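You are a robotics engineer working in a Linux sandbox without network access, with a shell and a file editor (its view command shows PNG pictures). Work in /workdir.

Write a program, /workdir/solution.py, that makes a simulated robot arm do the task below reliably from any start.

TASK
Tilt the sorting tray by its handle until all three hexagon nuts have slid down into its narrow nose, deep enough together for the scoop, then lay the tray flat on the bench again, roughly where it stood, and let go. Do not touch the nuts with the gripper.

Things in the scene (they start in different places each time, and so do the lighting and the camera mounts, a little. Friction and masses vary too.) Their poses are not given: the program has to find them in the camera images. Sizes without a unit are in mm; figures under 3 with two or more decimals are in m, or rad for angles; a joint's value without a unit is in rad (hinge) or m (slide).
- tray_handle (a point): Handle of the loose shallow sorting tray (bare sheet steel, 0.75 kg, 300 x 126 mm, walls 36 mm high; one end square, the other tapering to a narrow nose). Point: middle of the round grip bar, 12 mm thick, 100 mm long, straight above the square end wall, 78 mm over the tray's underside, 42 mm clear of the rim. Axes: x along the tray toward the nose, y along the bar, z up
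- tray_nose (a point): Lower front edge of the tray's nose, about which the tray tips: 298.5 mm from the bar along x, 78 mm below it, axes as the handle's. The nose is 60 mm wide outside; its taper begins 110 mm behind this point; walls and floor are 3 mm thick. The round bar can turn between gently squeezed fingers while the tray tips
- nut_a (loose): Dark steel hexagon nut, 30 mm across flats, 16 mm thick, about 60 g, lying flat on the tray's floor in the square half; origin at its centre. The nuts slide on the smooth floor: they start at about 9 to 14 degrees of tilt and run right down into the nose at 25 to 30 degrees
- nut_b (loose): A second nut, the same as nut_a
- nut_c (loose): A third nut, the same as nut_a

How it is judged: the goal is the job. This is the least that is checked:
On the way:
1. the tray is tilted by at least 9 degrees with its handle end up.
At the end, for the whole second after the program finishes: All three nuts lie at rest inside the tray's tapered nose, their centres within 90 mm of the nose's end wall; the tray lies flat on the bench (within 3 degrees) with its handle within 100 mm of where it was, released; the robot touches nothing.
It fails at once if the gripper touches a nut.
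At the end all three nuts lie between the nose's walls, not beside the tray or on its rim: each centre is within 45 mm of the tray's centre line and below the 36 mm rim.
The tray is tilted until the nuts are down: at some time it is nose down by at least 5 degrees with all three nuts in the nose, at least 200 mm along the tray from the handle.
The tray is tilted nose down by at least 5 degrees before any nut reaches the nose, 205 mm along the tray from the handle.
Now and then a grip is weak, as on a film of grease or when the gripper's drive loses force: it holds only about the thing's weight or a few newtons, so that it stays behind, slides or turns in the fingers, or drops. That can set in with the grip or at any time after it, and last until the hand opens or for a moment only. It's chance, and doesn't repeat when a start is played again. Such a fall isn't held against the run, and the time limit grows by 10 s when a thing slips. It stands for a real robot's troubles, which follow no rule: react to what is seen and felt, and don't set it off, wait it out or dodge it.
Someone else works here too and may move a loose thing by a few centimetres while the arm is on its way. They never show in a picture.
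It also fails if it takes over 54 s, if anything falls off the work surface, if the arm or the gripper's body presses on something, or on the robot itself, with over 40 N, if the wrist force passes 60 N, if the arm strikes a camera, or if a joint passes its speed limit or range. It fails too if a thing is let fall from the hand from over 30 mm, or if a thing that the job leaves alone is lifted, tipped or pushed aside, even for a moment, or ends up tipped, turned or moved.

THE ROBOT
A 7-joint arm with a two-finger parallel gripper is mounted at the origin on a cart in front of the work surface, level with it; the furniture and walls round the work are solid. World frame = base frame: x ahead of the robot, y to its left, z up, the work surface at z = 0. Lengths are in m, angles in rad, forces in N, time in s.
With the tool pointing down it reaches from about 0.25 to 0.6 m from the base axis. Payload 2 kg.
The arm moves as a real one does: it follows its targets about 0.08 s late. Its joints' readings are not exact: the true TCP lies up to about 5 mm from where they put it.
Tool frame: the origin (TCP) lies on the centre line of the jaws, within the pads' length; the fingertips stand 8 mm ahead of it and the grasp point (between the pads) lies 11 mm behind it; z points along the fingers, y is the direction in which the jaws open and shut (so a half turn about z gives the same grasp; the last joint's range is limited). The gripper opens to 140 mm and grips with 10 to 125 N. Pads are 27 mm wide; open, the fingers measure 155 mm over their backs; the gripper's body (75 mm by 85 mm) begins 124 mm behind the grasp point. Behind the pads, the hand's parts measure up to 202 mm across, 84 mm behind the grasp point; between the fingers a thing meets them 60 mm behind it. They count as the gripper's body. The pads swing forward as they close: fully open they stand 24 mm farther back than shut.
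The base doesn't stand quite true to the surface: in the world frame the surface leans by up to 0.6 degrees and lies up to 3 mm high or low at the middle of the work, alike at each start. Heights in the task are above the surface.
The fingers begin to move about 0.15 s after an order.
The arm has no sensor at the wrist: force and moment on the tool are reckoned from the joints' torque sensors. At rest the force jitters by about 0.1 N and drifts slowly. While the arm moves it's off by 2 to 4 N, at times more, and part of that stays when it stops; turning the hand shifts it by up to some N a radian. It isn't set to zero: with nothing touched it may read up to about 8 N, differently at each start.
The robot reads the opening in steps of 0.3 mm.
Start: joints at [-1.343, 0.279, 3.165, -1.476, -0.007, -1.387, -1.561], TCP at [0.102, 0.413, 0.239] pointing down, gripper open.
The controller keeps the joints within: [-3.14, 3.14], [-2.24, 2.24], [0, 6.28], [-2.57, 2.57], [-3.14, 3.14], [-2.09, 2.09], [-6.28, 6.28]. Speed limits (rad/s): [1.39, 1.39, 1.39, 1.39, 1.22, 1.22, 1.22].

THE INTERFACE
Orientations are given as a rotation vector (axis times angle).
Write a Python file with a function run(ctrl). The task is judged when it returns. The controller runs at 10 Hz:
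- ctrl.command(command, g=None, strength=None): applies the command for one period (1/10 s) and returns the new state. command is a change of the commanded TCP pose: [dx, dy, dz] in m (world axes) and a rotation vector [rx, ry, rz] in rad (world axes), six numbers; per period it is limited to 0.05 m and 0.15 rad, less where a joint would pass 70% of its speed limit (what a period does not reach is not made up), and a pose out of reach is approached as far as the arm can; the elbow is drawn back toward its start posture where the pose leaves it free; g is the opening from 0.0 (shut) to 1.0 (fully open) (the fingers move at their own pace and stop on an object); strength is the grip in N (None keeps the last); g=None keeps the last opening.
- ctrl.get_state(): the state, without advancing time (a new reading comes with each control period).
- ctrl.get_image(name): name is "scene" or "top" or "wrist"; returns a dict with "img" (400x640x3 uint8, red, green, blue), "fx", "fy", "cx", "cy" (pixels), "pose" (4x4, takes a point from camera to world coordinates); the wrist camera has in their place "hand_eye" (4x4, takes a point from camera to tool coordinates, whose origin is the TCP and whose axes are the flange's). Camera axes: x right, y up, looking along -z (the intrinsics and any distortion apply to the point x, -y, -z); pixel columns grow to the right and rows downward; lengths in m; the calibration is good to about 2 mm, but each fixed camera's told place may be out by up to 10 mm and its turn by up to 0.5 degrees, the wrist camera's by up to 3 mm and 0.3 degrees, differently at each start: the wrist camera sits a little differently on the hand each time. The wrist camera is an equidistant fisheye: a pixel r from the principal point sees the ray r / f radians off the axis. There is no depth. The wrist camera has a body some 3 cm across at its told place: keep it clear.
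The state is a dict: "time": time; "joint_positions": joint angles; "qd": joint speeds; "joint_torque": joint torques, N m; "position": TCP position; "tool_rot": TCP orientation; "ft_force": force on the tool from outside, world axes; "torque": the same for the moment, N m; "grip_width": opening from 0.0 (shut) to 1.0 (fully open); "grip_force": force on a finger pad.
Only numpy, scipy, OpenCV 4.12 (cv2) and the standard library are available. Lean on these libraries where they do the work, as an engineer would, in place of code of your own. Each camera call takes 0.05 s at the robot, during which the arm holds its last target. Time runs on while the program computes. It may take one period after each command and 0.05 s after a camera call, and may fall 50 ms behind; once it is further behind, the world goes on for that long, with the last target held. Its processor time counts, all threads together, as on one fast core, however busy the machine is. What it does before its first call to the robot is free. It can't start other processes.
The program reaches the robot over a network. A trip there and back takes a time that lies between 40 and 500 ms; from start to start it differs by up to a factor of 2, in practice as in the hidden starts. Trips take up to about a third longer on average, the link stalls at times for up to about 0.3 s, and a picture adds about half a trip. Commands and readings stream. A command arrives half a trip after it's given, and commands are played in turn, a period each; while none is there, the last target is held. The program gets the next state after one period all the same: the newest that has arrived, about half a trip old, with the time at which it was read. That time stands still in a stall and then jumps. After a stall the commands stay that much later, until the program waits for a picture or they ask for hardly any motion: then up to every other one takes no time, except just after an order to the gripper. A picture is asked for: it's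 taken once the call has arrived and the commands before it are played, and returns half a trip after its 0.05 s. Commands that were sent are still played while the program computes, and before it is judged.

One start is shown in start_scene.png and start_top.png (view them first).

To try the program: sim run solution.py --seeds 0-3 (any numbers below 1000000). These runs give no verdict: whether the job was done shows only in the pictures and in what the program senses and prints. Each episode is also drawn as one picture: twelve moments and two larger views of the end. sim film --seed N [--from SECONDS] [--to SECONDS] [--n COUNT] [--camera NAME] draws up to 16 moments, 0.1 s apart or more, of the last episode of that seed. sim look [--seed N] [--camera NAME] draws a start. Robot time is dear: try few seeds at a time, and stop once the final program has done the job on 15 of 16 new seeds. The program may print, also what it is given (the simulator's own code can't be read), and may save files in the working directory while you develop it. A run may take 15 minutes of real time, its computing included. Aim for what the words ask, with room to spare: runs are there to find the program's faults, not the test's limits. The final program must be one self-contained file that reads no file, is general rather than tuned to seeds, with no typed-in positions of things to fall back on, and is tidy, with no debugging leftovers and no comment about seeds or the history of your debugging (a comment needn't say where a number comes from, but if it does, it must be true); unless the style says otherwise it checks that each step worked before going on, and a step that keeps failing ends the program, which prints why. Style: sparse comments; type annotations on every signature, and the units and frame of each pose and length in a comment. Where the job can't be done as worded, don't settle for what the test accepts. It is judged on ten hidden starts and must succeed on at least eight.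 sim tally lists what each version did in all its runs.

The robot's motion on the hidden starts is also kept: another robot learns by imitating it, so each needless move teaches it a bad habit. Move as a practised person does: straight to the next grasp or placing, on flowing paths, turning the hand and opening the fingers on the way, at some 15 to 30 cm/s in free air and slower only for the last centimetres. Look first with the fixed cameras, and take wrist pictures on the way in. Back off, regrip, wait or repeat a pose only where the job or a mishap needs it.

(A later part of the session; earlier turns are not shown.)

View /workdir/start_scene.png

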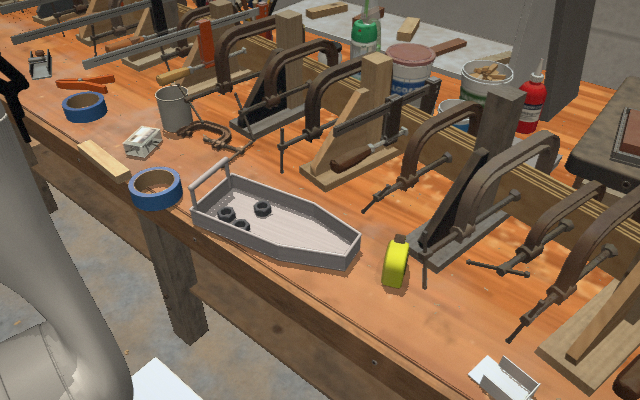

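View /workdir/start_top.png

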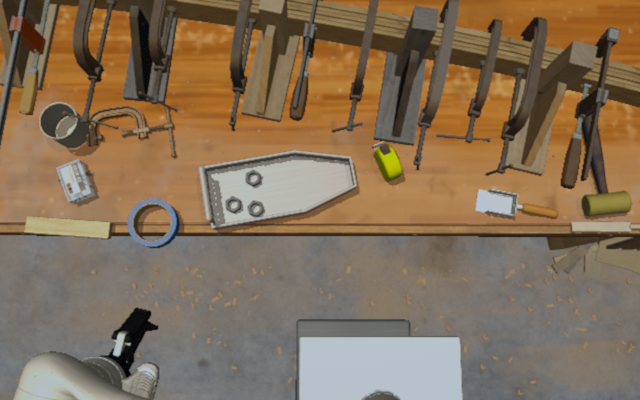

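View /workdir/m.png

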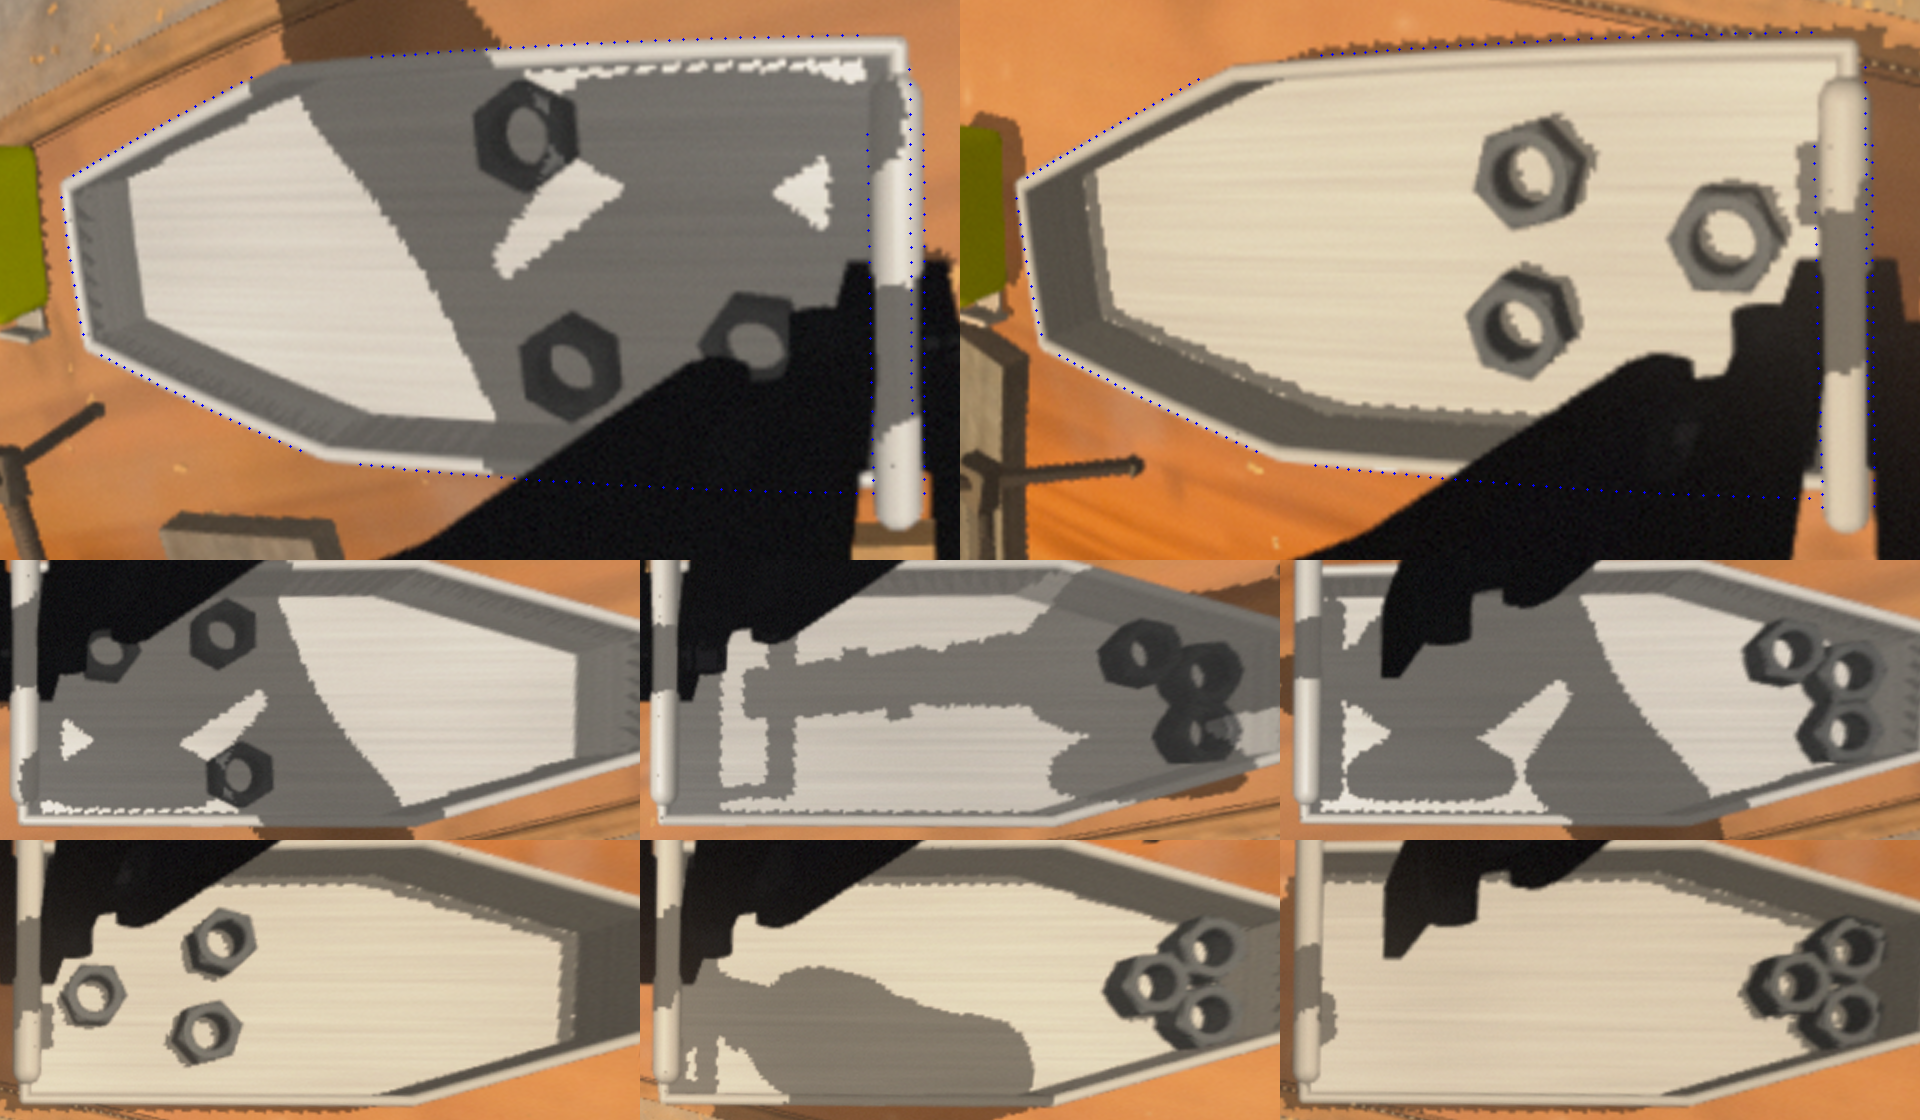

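```bash
cd /workdir; cat > solution.py <<'E'
"""Tilt the sorting tray until its nuts lie in the nose, then lay it down again.

Lengths are in m, angles in rad, forces in N and times in s. A pose is a 4x4 matrix that
takes a point from a thing's own frame to the world (robot base) frame. The tray frame has
its origin in the middle of the grip bar, x toward the nose, y along the bar and z up.
"""
from typing import Any, Callable, Iterable

import cv2
import numpy as np
from scipy.ndimage import gaussian_filter1d, map_coordinates
from scipy.optimize import least_squares
from scipy.spatial.transform import Rotation
from scipy.special import betainc

Array = np.ndarray

# Tray and nuts: m, tray frame.
BAR_RADIUS = 0.006
BAR_HALF_LENGTH = 0.05
BOTTOM_Z = -0.078
FLOOR_Z = -0.075
RIM_Z = -0.042
NOSE = np.array([0.2985, 0.0, BOTTOM_Z])
OUTLINE = np.array([[-0.0015, -0.063], [0.1885, -0.063], [0.2985, -0.03],
                    [0.2985, 0.03], [0.1885, 0.063], [-0.0015, 0.063]])
MIDDLE = np.array([0.15, 0.0, RIM_Z])
NUT_RADIUS = 0.016
NUT_HOLE_RADIUS = 0.0085
NUT_THICKNESS = 0.016
NUT_GOAL_X = NOSE[0] - 0.085

# Tool pose in the tray frame (m): pointing down, jaws across the bar, TCP just below it.
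GRASP = np.array([[0.0, 1, 0, 0], [1, 0, 0, 0], [0, 0, -1, -0.014], [0, 0, 0, 1]])
HOVER = 0.055  # m above the grasp, world z
OPENING = 0.075  # m between the pads
FULL_OPENING = 0.14  # m
GRIP_STRENGTH = 20.0  # N
TILTS = np.radians([30.0, 38.0])  # the second only if a nut hangs back

PERIOD = 0.1  # s
SPEED = 0.17  # m/s, mean over a move
TURN_SPEED = 0.7  # rad/s, mean over a move
TILT_SPEED = 0.24  # rad/s, mean over a tilt
CONTACT_FORCE = 13.0  # N, rise of the upward force on the tool
ATTEMPTS = 4
LAST_ATTEMPT_TIME = 40.0  # s

# The square in front of the robot that the fixed cameras search: m, world xy.
WORK_CENTRE = np.array([0.4, 0.0])
WORK_REACH = 0.4
GRIPPER_BLACK = 25  # grey level
MIN_OUTLINE_SHARE = 0.4
MIN_NUT_SCORE = 0.2

# Doubt about a tray pose: shift (m) and turn (rad) along and about the tray's axes.
DOUBT_FIXED = np.array([0.03, 0.03, 1e-4, 1e-4, 1e-4, 0.2])
DOUBT_LYING = np.array([0.03, 0.03, 0.005, 0.005, 0.02, 0.2])
DOUBT_HELD = np.array([0.003, 0.01, 0.02, 0.01, 0.1, 0.05])


class JobFailed(Exception):
    """A step kept failing."""


def make_pose(position: Array, rotation: Rotation) -> Array:
    pose = np.eye(4)
    pose[:3, :3] = rotation.as_matrix()
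    pose[:3, 3] = position
    return pose


def transform(pose: Array, points: Array) -> Array:
    return points @ pose[:3, :3].T + pose[:3, 3]


def turn_between(start: Array, end: Array) -> Array:
    """Rotation vector (rad, world axes) from one pose to another."""
    return Rotation.from_matrix(end[:3, :3] @ start[:3, :3].T).as_rotvec()


def yaw_of(tray: Array) -> float:
    return float(np.arctan2(tray[1, 0], tray[0, 0]))


def levelled(tray: Array) -> Array:
    return make_pose(tray[:3, 3], Rotation.from_euler("z", yaw_of(tray)))


def tipped(tray: Array, angle: float) -> Array:
    """World pose of the lying `tray` once it is tipped about its nose by `angle` (rad)."""
    turn = Rotation.from_euler("y", angle)
    return tray @ make_pose(NOSE - turn.apply(NOSE), turn)


class View:
    """One picture, with the camera's world pose when it was taken."""

    def __init__(self, shot: dict[str, Any], pose: Array, fisheye: bool) -> None:
        self.pose, self.fisheye = pose, fisheye
        self.focal = np.array([shot["fx"], shot["fy"]])
        self.centre = np.array([shot["cx"], shot["cy"]])
        red, green, blue = cv2.split(shot["img"].astype(np.float32))
        self.brightness = (red + green + blue) / 3
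        # Near 0 on steel and well above it on wood, in light and in shadow; NaN on the gripper.
        warmth = np.clip((red - blue) / (3 * self.brightness + 10), 0.0, 0.22)
        self.warmth = np.where(self.brightness > GRIPPER_BLACK, warmth, np.nan)

    def eye(self, tray: Array) -> Array:
        """The camera's place (m) in the tray frame."""
        return transform(np.linalg.inv(tray), self.pose[:3, 3])

    def project(self, points: Array) -> Array:
        """Pixels (column, row) of world points (m)."""
        local = (points - self.pose[:3, 3]) @ self.pose[:3, :3] * [1, -1, -1]
        if self.fisheye:
            radius = np.hypot(local[..., 0], local[..., 1]) + 1e-9
            scale = np.arctan2(radius, local[..., 2]) / radius
        else:
            scale = 1 / local[..., 2]
        return local[..., :2] * scale[..., None] * self.focal + self.centre


def sample(channel: Array, pixels: Array) -> Array:
    """Values of a picture's channel at the pixels; NaN outside the picture."""
    return map_coordinates(channel, [pixels[..., 1], pixels[..., 0]], order=1, cval=np.nan)


def search_tray(view: View, centre: Array, reach: float, yaws: Array) -> Array:
    """Rough world pose of a lying tray whose middle is within `reach` (m) of world xy `centre`."""
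    cell, half = 0.005, 36  # m, cells
    steps = np.arange(-half - round(reach / cell), half + round(reach / cell) + 1) * cell
    x, y = np.meshgrid(centre[0] + steps, centre[1] + steps)
    pixels = view.project(np.dstack([x, y, np.full_like(x, RIM_Z - BOTTOM_Z)]))
    warmth = np.nan_to_num(sample(view.warmth, pixels), nan=0.12).astype(np.float32)
    best_score, best = -np.inf, np.eye(4)
    for yaw in yaws:
        turn = Rotation.from_euler("z", yaw)
        plane_turn = turn.as_matrix()[:2, :2]
        corners = (OUTLINE - MIDDLE[:2]) @ plane_turn.T / cell + half
        inside = np.zeros((2 * half + 1,) * 2, np.float32)
        cv2.fillConvexPoly(inside, np.round(corners * 16).astype(np.int32), 1.0, shift=4)
        border = cv2.dilate(inside, np.ones((7, 7), np.uint8)) - inside
        scores = cv2.matchTemplate(warmth, border / border.sum() - inside / inside.sum(), cv2.TM_CCORR)
        _, score, _, (column, row) = cv2.minMaxLoc(scores)
        if score > best_score:
            handle = centre + steps[[column + half, row + half]] - plane_turn @ MIDDLE[:2]
            best_score, best = score, make_pose(np.append(handle, -BOTTOM_Z), turn)
    return best


def silhouette(eye: Array) -> tuple[Array, Array, Array]:
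    """Points (m), tangents and outward normals of the tray's outline from `eye`; tray frame."""
    lines = []
    for start, end in zip(OUTLINE, np.roll(OUTLINE, -1, axis=0)):
        normal = np.array([end[1] - start[1], start[0] - end[0], 0]) / np.linalg.norm(end - start)
        z = BOTTOM_Z if normal[:2] @ (eye[:2] - start) > 0 else RIM_Z
        lines.append((np.append(start, z), np.append(end, z), normal))
    along = np.array([0, BAR_HALF_LENGTH, 0])
    across = np.array([eye[2], 0, -eye[0]]) / np.hypot(eye[0], eye[2])
    lines += [(BAR_RADIUS * side - along, BAR_RADIUS * side + along, side) for side in (across, -across)]
    rows = []
    for start, end, normal in lines:
        length = np.linalg.norm(end - start)
        rows += [(start + share * (end - start), (end - start) / length, normal)
                 for share in np.linspace(0.08, 0.92, round(length / 0.005))]
    points, tangents, normals = np.transpose(rows, (1, 0, 2))
    return points, tangents, normals


def fit_tray(view: View, guess: Array, doubt: Array) -> tuple[Array, float]:
    """Fit the outline to steel-to-wood edges: the world pose and the share of outline matched."""
    def moved(fit: Array) -> Array:
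        change = fit[:6] * doubt
        return guess @ make_pose(change[:3], Rotation.from_rotvec(change[3:]))

    def misses(fit: Array) -> Array:
        gaps = view.project(transform(moved(fit), points[found])) - edges[found]
        return np.sum(gaps * across[found], axis=1) + fit[6]

    points, tangents, normals = silhouette(view.eye(guess))
    fit = np.zeros(7)  # the pose's change in units of doubt, and the pixels by which bright steel bleeds
    for reach in (0.016, 0.008, 0.005):  # m to either side of the outline
        pose = moved(fit)
        pixels = view.project(transform(pose, points))
        along = view.project(transform(pose, points + 0.001 * tangents)) - pixels
        outward = view.project(transform(pose, points + 0.001 * normals)) - pixels
        across = along[:, ::-1] * [1, -1] / np.linalg.norm(along, axis=1, keepdims=True)
        across *= np.sign(np.sum(across * outward, axis=1, keepdims=True))
        span = max(3.0, reach * view.focal[0] / np.linalg.norm(view.eye(pose)))
        probes = pixels[:, None] + np.arange(-span, span, 0.25)[:, None] * across[:, None]
        rise = np.nan_to_num(gaussian_filter1d(sample(view.warmth, probes), 3, order=1, mode="nearest"))
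        found = rise.max(axis=1) > 0.005
        edges = probes[np.arange(len(points)), rise.argmax(axis=1)]
        # arcsinh keeps stray edges from outweighing the rest.
        fit = least_squares(lambda f: np.append(np.arcsinh(misses(f)), f), fit, max_nfev=10, ftol=1e-3).x
    return moved(fit), float(np.sum(np.abs(misses(fit)) < 1.5) / len(points))


def find_nuts(view: View, tray: Array) -> Array:
    """Centres (m, tray frame xy) of up to three nuts, found by their outlines and holes."""
    cell = 0.001  # m
    x, y = np.meshgrid(np.arange(-0.01, 0.31, cell), np.arange(-0.07, 0.07, cell))
    dx, dy = np.meshgrid(*[np.arange(-20, 21) * cell] * 2)
    radius = np.hypot(dx, dy) + 1e-9
    eye = view.eye(tray) - NOSE
    near = dx * eye[0] + dy * eye[1] > 0
    score = np.zeros_like(x)
    # The camera sees the near outline and far hole edge at the floor, the other halves on top.
    for z, outer_half in ((FLOOR_Z, near), (FLOOR_Z + NUT_THICKNESS, ~near)):
        pixels = view.project(transform(tray, np.dstack([x, y, np.full_like(x, z)])))
        shade = cv2.GaussianBlur(np.log(sample(view.brightness, pixels) + 10), (0, 0), 1.2)
        slope_y, slope_x = np.nan_to_num(np.gradient(shade))
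        strength = np.sqrt(slope_x ** 2 + slope_y ** 2 + 0.03 ** 2)
        outer = np.exp(-((radius - NUT_RADIUS) / 0.0015) ** 2) * outer_half
        hole = np.exp(-((radius - NUT_HOLE_RADIUS) / 0.0015) ** 2) * ~outer_half
        rings = (outer / outer.sum() - hole / hole.sum()) / (4 * radius)
        score += cv2.filter2D(slope_x / strength, -1, rings * dx) + cv2.filter2D(slope_y / strength, -1, rings * dy)
    half_width = np.interp(x, OUTLINE[:2:-1, 0], OUTLINE[:2:-1, 1])
    score[(np.abs(y) > half_width - 0.012) | (x < 0.01) | (x > NOSE[0] - 0.012)] = 0
    nuts = []
    while len(nuts) < 3 and score.max() > MIN_NUT_SCORE:
        peak = np.unravel_index(score.argmax(), score.shape)
        nuts.append((x[peak], y[peak]))
        score[np.hypot(x - x[peak], y - y[peak]) < 1.6 * NUT_RADIUS] = 0
    return np.reshape(nuts, (-1, 2))


def nuts_in_nose(view: View, tray: Array) -> bool:
    return bool(np.sum(find_nuts(view, tray)[:, 0] > NUT_GOAL_X) == 3)


def ease(duration: float, start: float = 3.0, end: float = 3.0) -> Array:
    """Progress from 0 to 1, one value a period; a higher `start` or `end` softens that end."""
    count = int(np.ceil(duration / PERIOD))
    return betainc(start, end, np.arange(1, count + 1) / count)


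class Arm:
    """Streams tool poses (world frame) to the controller."""

    def __init__(self, ctrl: Any) -> None:
        self.ctrl = ctrl
        self.target = self.pose()

    def pose(self) -> Array:
        state = self.ctrl.get_state()
        return make_pose(state["position"], Rotation.from_rotvec(state["tool_rot"]))

    def upward_force(self) -> float:
        return float(self.ctrl.get_state()["ft_force"][2])

    def width(self) -> float:
        """The opening in m."""
        return self.ctrl.get_state()["grip_width"] * FULL_OPENING

    def is_empty(self) -> bool:
        return self.width() < 0.6 * BAR_RADIUS

    def has_bar(self) -> bool:
        return not self.is_empty() and self.width() < 3 * BAR_RADIUS and self.ctrl.get_state()["grip_force"] > 0.5

    def step(self, pose: Array, opening: float | None = None) -> None:
        """Head for `pose` for one period, with the pads `opening` (m) apart."""
        change = np.append(pose[:3, 3] - self.target[:3, 3], turn_between(self.target, pose))
        self.ctrl.command(change, None if opening is None else opening / FULL_OPENING, GRIP_STRENGTH)
        self.target = pose

    def follow(self, path: Iterable[Array], opening: float | None = None,
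               stop: Callable[[], bool] = lambda: False) -> bool:
        """Play the path; False if `stop` cut it short."""
        for pose in path:
            self.step(pose, opening)
            if stop():
                return False
        return True

    def wait(self, done: Callable[[], bool], patience: float) -> bool:
        """Hold still until `done`, for at most `patience` (s)."""
        return done() or not self.follow([self.target] * round(patience / PERIOD), stop=done)

    def path_to(self, goal: Array, from_above: bool = False) -> list[Array]:
        """A straight path to `goal`, or one that lines up over it first and comes down."""
        start = self.target
        shift, turn = goal[:3, 3] - start[:3, 3], turn_between(start, goal)
        duration = max(0.7, np.linalg.norm(shift) / SPEED, np.linalg.norm(turn) / TURN_SPEED)
        if from_above:
            duration += np.linalg.norm(shift[:2]) / SPEED
        path = []
        for share in ease(duration):
            level, down = (1 - (1 - share) ** 2, share ** 2) if from_above else (share, share)
            rotation = Rotation.from_rotvec(level * turn) * Rotation.from_matrix(start[:3, :3])
            path.append(make_pose(start[:3, 3] + shift * [level, level, down], rotation))
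        return path

    def look(self) -> View:
        """A wrist picture, with the arm at rest."""
        shot = self.ctrl.get_image("wrist")
        self.wait(lambda: np.abs(self.ctrl.get_state()["qd"]).max() < 0.05, 0.5)
        return View(shot, self.pose() @ shot["hand_eye"], fisheye=True)


def survey(ctrl: Any) -> Array:
    """World pose of the tray, from the first fixed camera that shows it."""
    for name in ("top", "scene", "top"):
        shot = ctrl.get_image(name)
        view = View(shot, shot["pose"], fisheye=False)
        guess = search_tray(view, WORK_CENTRE, WORK_REACH, np.radians(np.arange(0, 360, 10)))
        tray, share = fit_tray(view, guess, DOUBT_FIXED)
        if share > MIN_OUTLINE_SHARE:
            return levelled(tray)
    raise JobFailed("the fixed cameras do not show the tray")


def relocate(view: View, expected: Array) -> Array | None:
    """World pose of the lying tray, which may have been moved from the `expected` one."""
    yaws = yaw_of(expected) + np.radians(np.arange(-30, 31, 5))
    guess = search_tray(view, transform(expected, MIDDLE)[:2], 0.1, yaws)
    tray, share = fit_tray(view, guess, DOUBT_LYING)
    return tray if share > MIN_OUTLINE_SHARE else None


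def hover_and_look(arm: Arm, tray: Array) -> tuple[View, Array]:
    """Bring the open hand over the handle: the wrist picture there and the tray's pose in it."""
    for _ in range(2):
        hover = tray @ GRASP
        hover[2, 3] += HOVER
        arm.follow(arm.path_to(hover), OPENING)
        view = arm.look()
        arm.target = arm.pose()  # the controller does not make up for motion that it cut
        seen = relocate(view, tray)
        if seen is not None:
            return view, seen
        tray = survey(arm.ctrl)
    raise JobFailed("the wrist camera does not show the tray")


def take_handle(arm: Arm, tray: Array) -> bool:
    """Come down on the bar and close; True if its middle is between the pads."""
    limit = arm.upward_force() + CONTACT_FORCE
    if not arm.follow(arm.path_to(tray @ GRASP, from_above=True), stop=lambda: arm.upward_force() > limit):
        return False
    arm.step(arm.target, 0.0)
    seen = relocate(arm.look(), tray)
    if seen is None or np.linalg.norm(transform(seen, NOSE) - transform(tray, NOSE)) > 0.02:
        return False
    arm.wait(lambda: arm.has_bar() or arm.is_empty(), 1.5)
    return arm.has_bar()


def tilt_and_lay_down(arm: Arm, tray: Array) -> bool:
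    """Tip the held tray about its nose and lower it again; True if it reached the full tilt."""
    angle, grasp = 0.0, GRASP.copy()
    for tilt in TILTS:
        angles = angle + (tilt - angle) * ease(max(0.8, (tilt - angle) / TILT_SPEED), 2.3, 2.6)
        if not arm.follow((tipped(tray, a) @ GRASP for a in angles), stop=arm.is_empty):
            return False
        angle = tilt
        view = arm.look()
        if arm.is_empty():
            return False
        held, share = fit_tray(view, arm.pose() @ np.linalg.inv(GRASP), DOUBT_HELD)
        if share > MIN_OUTLINE_SHARE:
            # A bar that has slid toward the fingertips meets the bench that much sooner.
            depth = (np.linalg.inv(held) @ arm.pose())[2, 3]
            grasp[2, 3] = depth if depth > GRASP[2, 3] + 0.005 else GRASP[2, 3]
            if nuts_in_nose(view, held):
                break

    limit = arm.upward_force() + CONTACT_FORCE
    landing_z = (tray @ grasp)[2, 3] + 0.025  # m, world
    path = (tipped(tray, angle * (1 - share)) @ (GRASP + share * (grasp - GRASP))
            for share in ease(angle / TILT_SPEED, 2.0, 3.0))
    arm.follow(path, stop=lambda: arm.is_empty() or (arm.target[2, 3] < landing_z and arm.upward_force() > limit))
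    return True


def sort_nuts(ctrl: Any) -> None:
    arm = Arm(ctrl)
    view, seen = hover_and_look(arm, survey(ctrl))
    was_tilted, trouble = False, ""
    for _ in range(ATTEMPTS):
        tray = levelled(seen)
        gripped = take_handle(arm, tray)
        was_tilted = (gripped and tilt_and_lay_down(arm, tray)) or was_tilted
        arm.follow([arm.target] * 2, OPENING)
        view, seen = hover_and_look(arm, tray)
        if not gripped:
            trouble = "the handle was not between the fingers"
        elif not was_tilted:
            trouble = "the handle slipped out of the fingers"
        elif not nuts_in_nose(view, seen):
            trouble = "not all three nuts show in the nose"
        elif seen[2, 2] < np.cos(np.radians(3)):
            trouble = "the tray does not lie flat"
        else:
            return
        print(f"Attempt failed: {trouble}.")
        if ctrl.get_state()["time"] > LAST_ATTEMPT_TIME:
            break
    raise JobFailed(trouble)


def run(ctrl: Any) -> None:
    try:
        sort_nuts(ctrl)
    except JobFailed as failure:
        print(f"Gave up: {failure}.")
    else:
        print("Done: three nuts lie in the nose, and the tray lies flat and free.")
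E
cat > wrap.txt <<'E'

import pickle,hashlib
_run=run; EV=[]; LOG=[]; SH=[]
_fit=fit_tray; _nuts=find_nuts; _V=View.__init__
def _vi(self,shot,pose,fisheye): _V(self,shot,pose,fisheye); self.shot=shot
View.__init__=_vi
def fit_tray(v,g,d):
    p,q=_fit(v,g,d); t=C[0].get_state()['time']
    print('%.1f fit'%t,(p[:3,3]*1e3).round(0),Rotation.from_matrix(p[:3,:3]).as_euler('ZYX',degrees=True).round(1),round(q,2),'d',(transform(np.linalg.inv(g),p[:3,3])*1e3).round(0))
    SH.append(dict(t=t,shot=v.shot,pose=v.pose,fish=v.fisheye,guess=g,doubt=d,tray=p,q=q,nuts=None)); return p,q
def find_nuts(v,t):
    n=_nuts(v,t); print('   nuts',(n*1e3).round(0).tolist()); SH[-1]['nuts']=n; return n
C=[None]
class P:
    def __init__(s,c): s.c=c
    def get_state(s): return s.c.get_state()
    def get_image(s,n): return s.c.get_image(n)
    def command(s,c,g=None,st=None):
        r=s.c.command(c,g,st); LOG.append((np.array(c),g,r)); return r
def run(ctrl):
    np.set_printoptions(suppress=True); C[0]=ctrl
    try: _run(P(ctrl))
    finally:
        h=hashlib.md5(SH[0]['shot']['img'].tobytes()).hexdigest()[:6]; print('id',h)
        pickle.dump((LOG,SH),open('data/r_%s.pkl'%h,'wb'))
E
cat > t4.py <<'E'
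import solution as V,pickle,glob,cv2,time,numpy as np
V.MIN_NUT_SCORE=.05
for f in sorted(glob.glob('data/s_*')):
    d=pickle.load(open(f,'rb'))
    class C:
        def get_image(s,n): print(n,end=' ');return d[n]
    t=time.process_time();p=V.survey(C());print(p[:3,3].round(3),round(np.degrees(V.yaw_of(p)),1),time.process_time()-t)
for f in sorted(glob.glob('data/p_*')):
    log,shots=pickle.load(open(f,'rb'))
    for i in (1,2,3,4,7):
        _,_,sh,P,_=shots[i];t=time.process_time();v=V.View(sh,P@sh['hand_eye'],True)
        g=P@np.linalg.inv(V.GRASP)
        p=V.fit_tray(v,g,V.DOUBT_HELD)[0] if i==4 else V.relocate(v,g)
        t1=time.process_time();n=V.find_nuts(v,p)
        print(i,p[:3,3].round(4),V.Rotation.from_matrix(p[:3,:3]).as_euler('ZYX',degrees=True).round(1),(n*1e3).round().tolist(),round(t1-t,3),round(time.process_time()-t1,3))
E
python3 t4.py
```

```text
top [0.444 0.233 0.078] -87.6 0.1536530279999999
top [0.51  0.24  0.078] -104.2 0.14355915200000013
top [0.423 0.35  0.078] -77.2 0.07468320699999964
top [0.489 0.319 0.078] -96.5 0.1469412440000002
top [0.494 0.248 0.078] -101.9 0.16382068400000005
top [0.501 0.278 0.078] -102.4 0.16229767199999978
1 [0.5026 0.2449 0.0824] [-1.042e+02 -3.000e-01 -1.000e-01] [[116.0, -37.0], [47.0, 28.0], [107.0, 36.0]] 0.18 0.14
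2 [0.5    0.2416 0.0821] [-103.6    0.7   -0.2] [[113.0, -37.0], [42.0, 27.0], [101.0, 35.0]] 0.175 0.157
3 [0.5007 0.2422 0.0835] [-1.038e+02  6.000e-01 -1.000e-01] [[114.0, -37.0], [104.0, 36.0], [44.0, 29.0]] 0.186 0.157
4 [0.4797 0.1632 0.2246] [-103.8   30.9   -0.4] [[247.0, 25.0], [279.0, -15.0], [21.0, 26.0]] 0.071 0.155
7 [0.4998 0.2416 0.0894] [-103.9    1.2   -0.2] [[248.0, 24.0], [278.0, -15.0], [25.0, -5.0]] 0.171 0.137
1 [0.4283 0.3342 0.0801] [-77.2   0.4  -0. ] [[96.0, -26.0], [36.0, -7.0], [103.0, 20.0]] 0.195 0.153
2 [0.4272 0.3342 0.0814] [-76.8   0.8  -0.2] [[96.0, -26.0], [37.0, -6.0], [103.0, 20.0]] 0.194 0.157
3 [0.4265 0.338  0.0819] [-77.1  -0.4  -0.1] [[99.0, -26.0], [40.0, -7.0], [105.0, 20.0]] 0.183 0.149
4 [0.4446 0.2581 0.2196] [-76.9  29.9  -0.4] [[274.0, 11.0], [20.0, -43.0], [249.0, -30.0]] 0.096 0.153
7 [0.4268 0.3316 0.0907] [-77.    1.6  -0.2] [[249.0, -6.0], [273.0, 11.0], [278.0, -22.0]] 0.194 0.159
```

```bash
cd /workdir; cat > t5.py <<'E'
import solution as V,dbg,pickle,glob,cv2,time,numpy as np,inspect
src=inspect.getsource(V.find_nuts).replace("    nuts = []","    SC.append(score.copy());nuts = []");V.SC=[];exec(src,V.__dict__)
a=[]
for f in sorted(glob.glob('data/p_*')):
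    log,shots=pickle.load(open(f,'rb'))
    for i in (3,4,7):
        _,_,sh,P,_=shots[i];v=V.View(sh,P@sh['hand_eye'],True)
        g=P@np.linalg.inv(V.GRASP)
        p=V.fit_tray(v,g,V.DOUBT_HELD)[0] if i==4 else V.relocate(v,g)
        n=V.find_nuts(v,p)
        sc=cv2.applyColorMap(np.clip(V.SC[-1][::-1]*400,0,255).astype('uint8'),cv2.COLORMAP_JET)
        x,y=np.meshgrid(np.arange(-.01,.31,.0005),np.arange(.07,-.07,-.0005))
        px=v.project(V.transform(p,np.dstack([x,y,x*0-.059]))).astype('f')
        r=cv2.remap(sh['img'][...,::-1].copy(),px[...,0],px[...,1],cv2.INTER_CUBIC)
        a.append(np.hstack([dbg.draw(V,sh['img'],v,p,2)[250:550,50:690],cv2.resize(r,(640,300)),cv2.resize(sc,(640,300))]))
cv2.imwrite('m.png',np.vstack(a))
E
python3 t5.py
```

View /workdir/m.png

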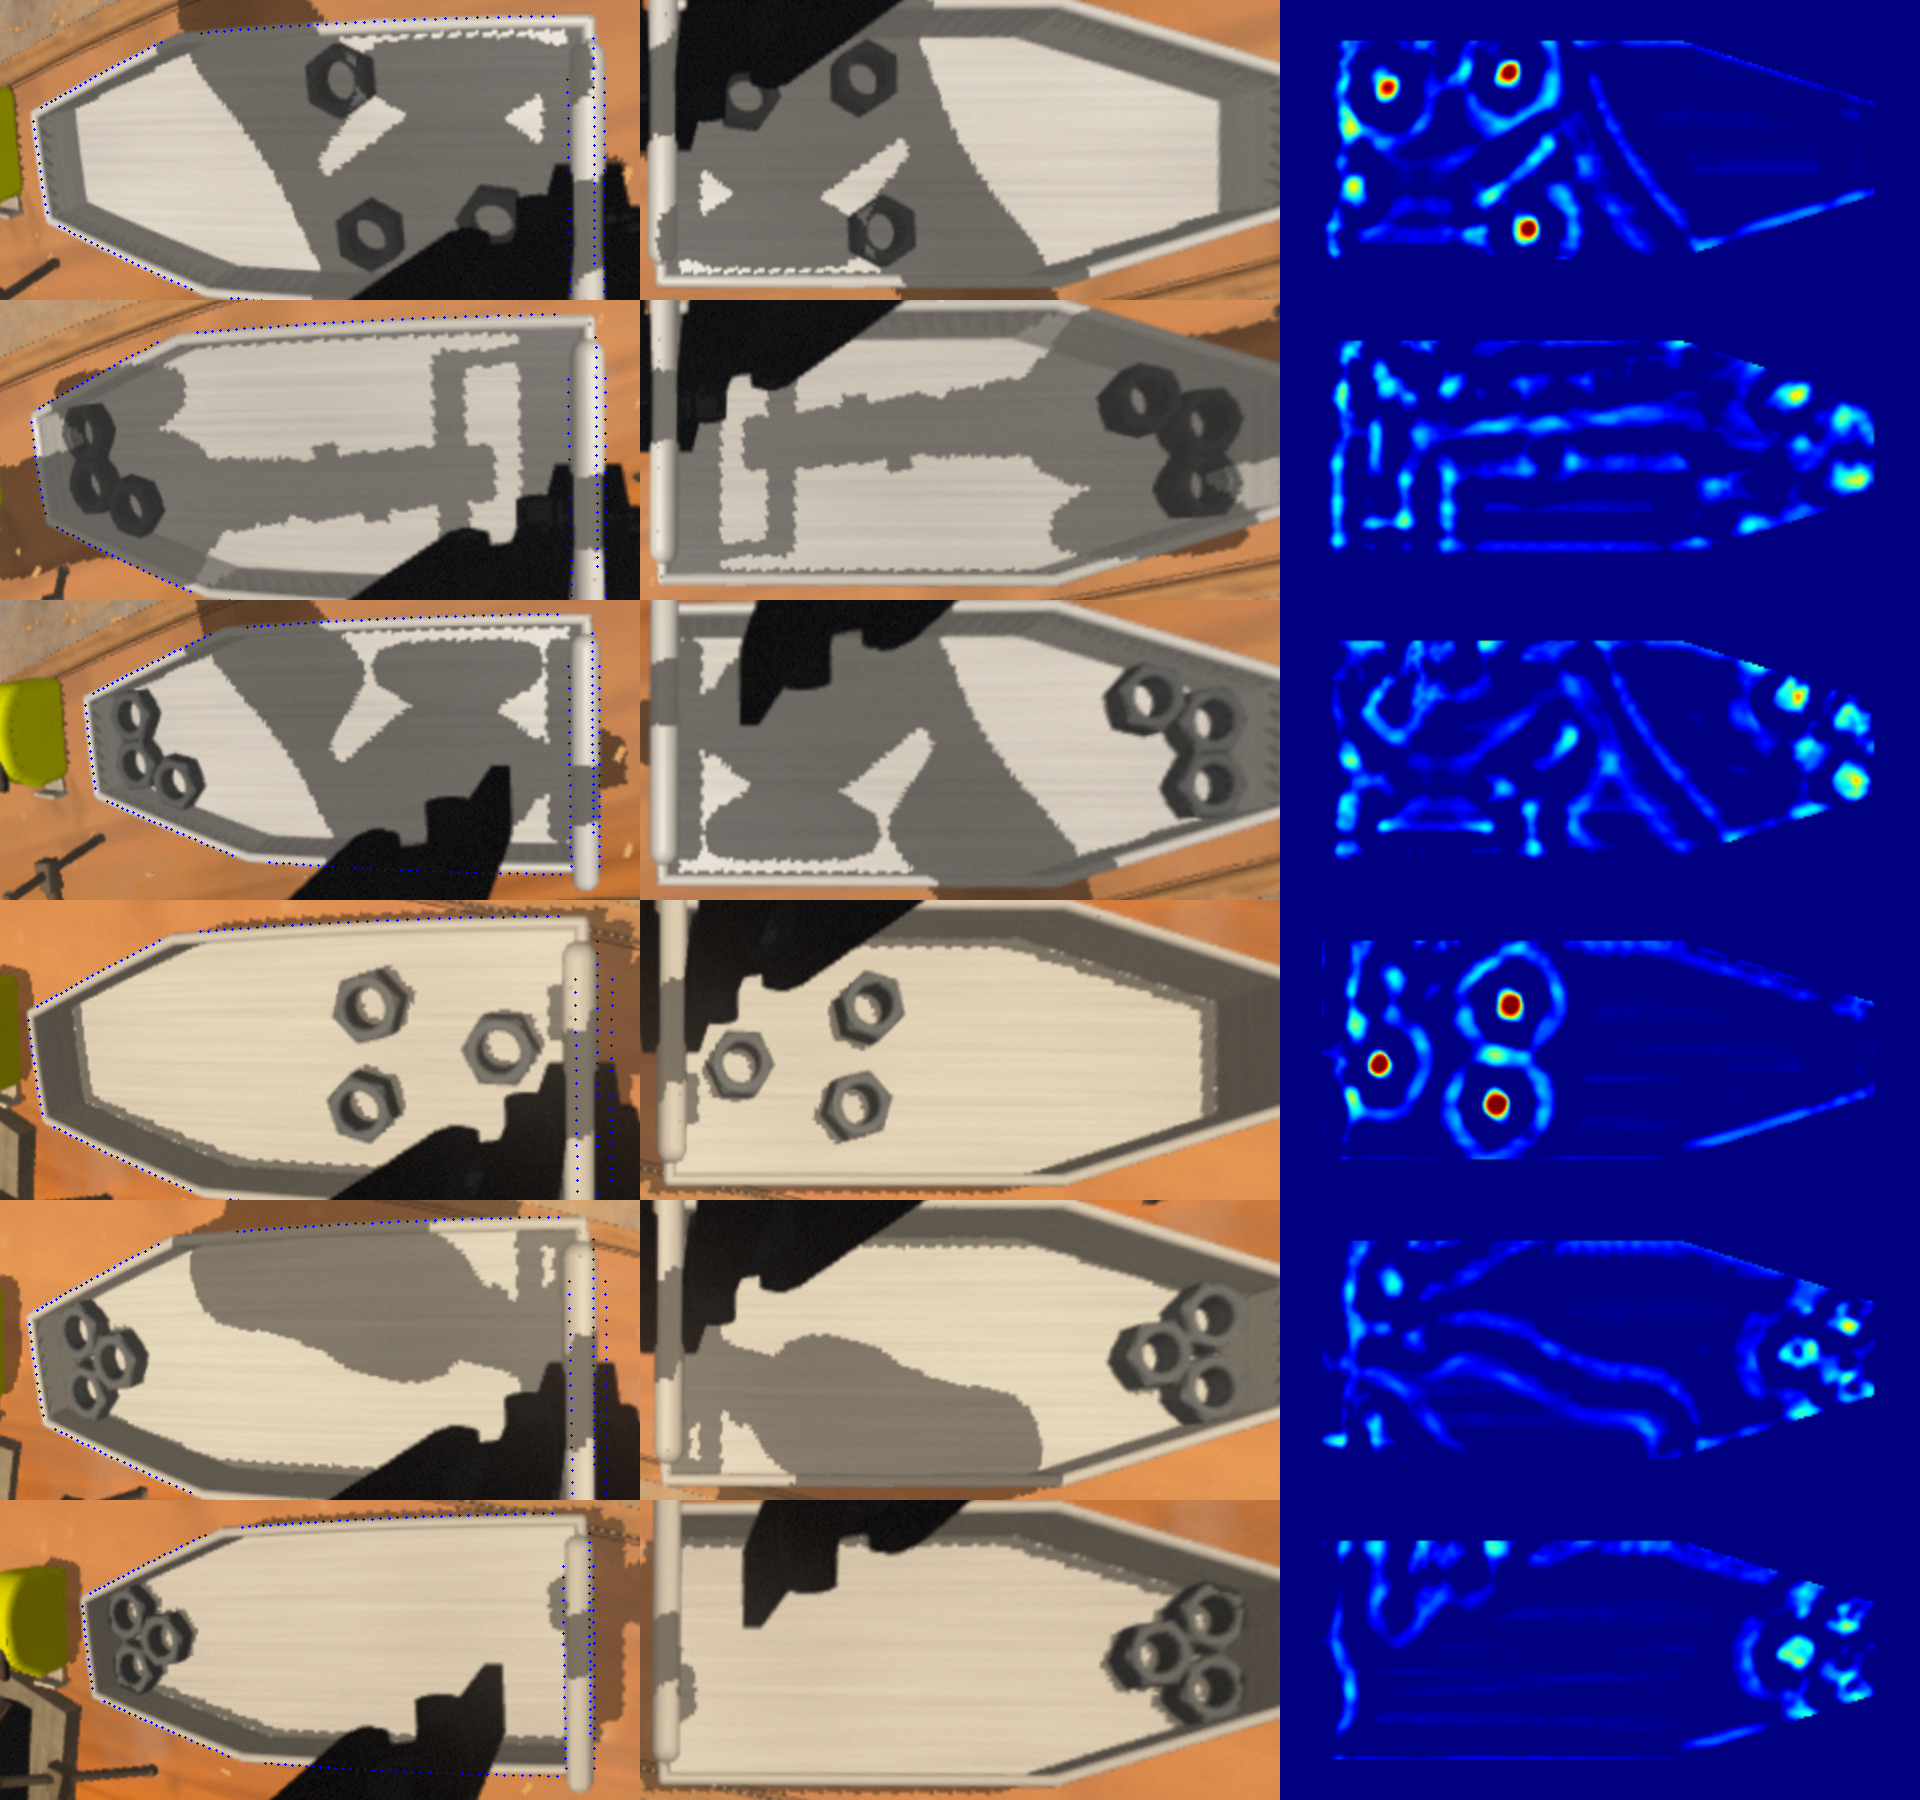

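```bash
cd /workdir; python3 - <<'E'
s=open('solution.py').read()
old=s[s.index("    along = np.array([0, BAR_HALF_LENGTH, 0])"):s.index("    rows = []")]
s=s.replace(old,'''    # At the square end the outline is the wall or the bar, whichever shows farther back.
    back = np.array([-eye[2], 0, eye[0]]) / np.hypot(eye[0], eye[2])
    if lines[-1][0] @ back < BAR_RADIUS:
        along = np.array([0, BAR_HALF_LENGTH, 0])
        lines[-1] = (BAR_RADIUS * back - along, BAR_RADIUS * back + along, back)
''')
open('solution.py','w').write(s)
E
python3 t4.py | tail -10
cat > t6.py <<'E'
import solution as V,pickle,glob,cv2,itertools,numpy as np,inspect
src=inspect.getsource(V.find_nuts).replace("    nuts = []","    return score;nuts = []").replace("((FLOOR_Z, near), (FLOOR_Z + NUT_THICKNESS, ~near))","((FLOOR_Z+Z0, near), (FLOOR_Z + Z1, ~near))");exec(src,V.__dict__)
D=[]
for f in sorted(glob.glob('data/p_*')):
    log,shots=pickle.load(open(f,'rb'))
    for i in (4,7):
        _,_,sh,P,_=shots[i];v=V.View(sh,P@sh['hand_eye'],True)
        g=P@np.linalg.inv(V.GRASP)
        D.append((v,V.fit_tray(v,g,V.DOUBT_HELD)[0] if i==4 else V.relocate(v,g)))
x,y=np.meshgrid(np.arange(-0.01, 0.31, .001), np.arange(-0.07, 0.07, .001))
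for z0,z1,h in itertools.product((0,.002,.004),(.016,.014),(.0085,.01,.011)):
    V.Z0,V.Z1,V.NUT_HOLE_RADIUS=z0,z1,h;o=[]
    for v,p in D:
        s=V.find_nuts(v,p);bg=s[(x<.2)&(x>.03)].max();s[x<.2]=0;pk=[]
        for k in range(4):
            i=np.unravel_index(s.argmax(),s.shape);pk.append(s[i]);s[np.hypot(x-x[i],y-y[i])<.026]=0
        o.append(np.round(pk+[bg],2))
    print(z0,z1,h,*o)
E
python3 t6.py
```

```text
1 [0.5019 0.2403 0.0778] [-1.041e+02 -1.000e-01  0.000e+00] [[113.0, -37.0], [104.0, 36.0], [43.0, 28.0]] 0.196 0.141
2 [0.5002 0.2409 0.0777] [-1.037e+02  0.000e+00  1.000e-01] [[113.0, -37.0], [41.0, 28.0], [101.0, 36.0]] 0.198 0.152
3 [0.5008 0.2415 0.0792] [-1.038e+02 -0.000e+00  1.000e-01] [[114.0, -37.0], [104.0, 36.0], [43.0, 29.0]] 0.181 0.149
4 [0.481  0.1663 0.2169] [-103.8   29.9    0. ] [[248.0, 25.0], [277.0, -16.0], [19.0, 27.0]] 0.064 0.145
7 [0.5003 0.2403 0.0801] [-1.04e+02 -1.00e-01  0.00e+00] [[249.0, 24.0], [278.0, -15.0], [274.0, 18.0]] 0.176 0.151
1 [0.4285 0.3344 0.0788] [-77.2   0.2  -0.1] [[96.0, -26.0], [36.0, -7.0], [103.0, 20.0]] 0.166 0.131
2 [0.4276 0.3339 0.0782] [-76.9   0.2   0. ] [[96.0, -26.0], [36.0, -6.0], [103.0, 20.0]] 0.162 0.137
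3 [0.4281 0.3327 0.0787] [-77.    0.1   0. ] [[95.0, -26.0], [35.0, -7.0], [102.0, 20.0]] 0.187 0.166
4 [0.4447 0.256  0.2154] [-76.8  30.    0.2] [[273.0, 11.0], [16.0, -43.0], [272.0, -15.0]] 0.063 0.159
7 [0.4279 0.3306 0.0813] [-77.1   0.3   0. ] [[250.0, -6.0], [278.0, -22.0], [273.0, 11.0]] 0.169 0.147
0 0.016 0.0085 [0.46 0.41 0.3  0.25 0.33] [0.49 0.48 0.32 0.27 0.28] [0.42 0.29 0.27 0.27 0.26] [0.4  0.33 0.33 0.23 0.29]
0 0.016 0.01 [0.56 0.52 0.4  0.27 0.3 ] [0.55 0.54 0.41 0.3  0.28] [0.38 0.35 0.3  0.3  0.25] [0.46 0.4  0.34 0.26 0.29]
0 0.016 0.011 [0.58 0.55 0.43 0.26 0.32] [0.56 0.55 0.42 0.32 0.29] [0.4  0.39 0.35 0.33 0.27] [0.44 0.38 0.33 0.24 0.3 ]
0 0.014 0.0085 [0.57 0.57 0.42 0.24 0.32] [0.58 0.56 0.41 0.28 0.29] [0.41 0.38 0.3  0.27 0.27] [0.49 0.43 0.35 0.27 0.28]
0 0.014 0.01 [0.62 0.62 0.48 0.29 0.31] [0.6  0.59 0.48 0.3  0.28] [0.46 0.43 0.4  0.3  0.26] [0.52 0.46 0.38 0.34 0.29]
0 0.014 0.011 [0.62 0.61 0.49 0.33 0.32] [0.61 0.58 0.48 0.38 0.29] [0.45 0.44 0.41 0.3  0.26] [0.54 0.43 0.4  0.37 0.3 ]
0.002 0.016 0.0085 [0.57 0.56 0.42 0.25 0.32] [0.58 0.56 0.41 0.28 0.29] [0.41 0.37 0.29 0.28 0.27] [0.48 0.42 0.35 0.24 0.29]
0.002 0.016 0.01 [0.62 0.61 0.48 0.3  0.31] [0.6  0.59 0.47 0.29 0.3 ] [0.45 0.43 0.38 0.31 0.26] [0.5  0.45 0.38 0.28 0.3 ]
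0.002 0.016 0.011 [0.62 0.6  0.48 0.31 0.32] [0.61 0.58 0.47 0.39 0.3 ] [0.44 0.44 0.41 0.32 0.27] [0.52 0.43 0.4  0.37 0.3 ]
0.002 0.014 0.0085 [0.66 0.65 0.52 0.27 0.31] [0.64 0.61 0.5  0.31 0.29] [0.49 0.43 0.42 0.27 0.27] [0.57 0.5  0.41 0.28 0.29]
0.002 0.014 0.01 [0.66 0.65 0.53 0.35 0.31] [0.65 0.63 0.53 0.38 0.29] [0.52 0.47 0.46 0.31 0.26] [0.6  0.5  0.44 0.35 0.3 ]
0.002 0.014 0.011 [0.64 0.62 0.5  0.35 0.33] [0.66 0.65 0.52 0.4  0.3 ] [0.49 0.47 0.46 0.41 0.26] [0.6  0.46 0.43 0.38 0.3 ]
0.004 0.016 0.0085 [0.66 0.65 0.52 0.27 0.31] [0.65 0.61 0.49 0.33 0.3 ] [0.48 0.42 0.42 0.28 0.27] [0.56 0.49 0.41 0.28 0.3 ]
0.004 0.016 0.01 [0.66 0.65 0.53 0.34 0.32] [0.65 0.62 0.52 0.39 0.32] [0.52 0.48 0.46 0.33 0.26] [0.6  0.49 0.43 0.35 0.31]
0.004 0.016 0.011 [0.63 0.61 0.5  0.36 0.33] [0.64 0.64 0.51 0.42 0.32] [0.49 0.46 0.46 0.35 0.27] [0.59 0.45 0.42 0.38 0.3 ]
0.004 0.014 0.0085 [0.71 0.7  0.58 0.31 0.3 ] [0.69 0.67 0.56 0.37 0.3 ] [0.57 0.53 0.49 0.3  0.28] [0.66 0.56 0.46 0.29 0.31]
0.004 0.014 0.01 [0.68 0.64 0.54 0.34 0.32] [0.7  0.69 0.57 0.39 0.31] [0.58 0.53 0.5  0.4  0.27] [0.67 0.53 0.47 0.36 0.31]
0.004 0.014 0.011 [0.64 0.57 0.5  0.36 0.33] [0.71 0.67 0.54 0.4  0.31] [0.59 0.5  0.49 0.42 0.27] [0.65 0.48 0.44 0.38 0.3 ]
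```

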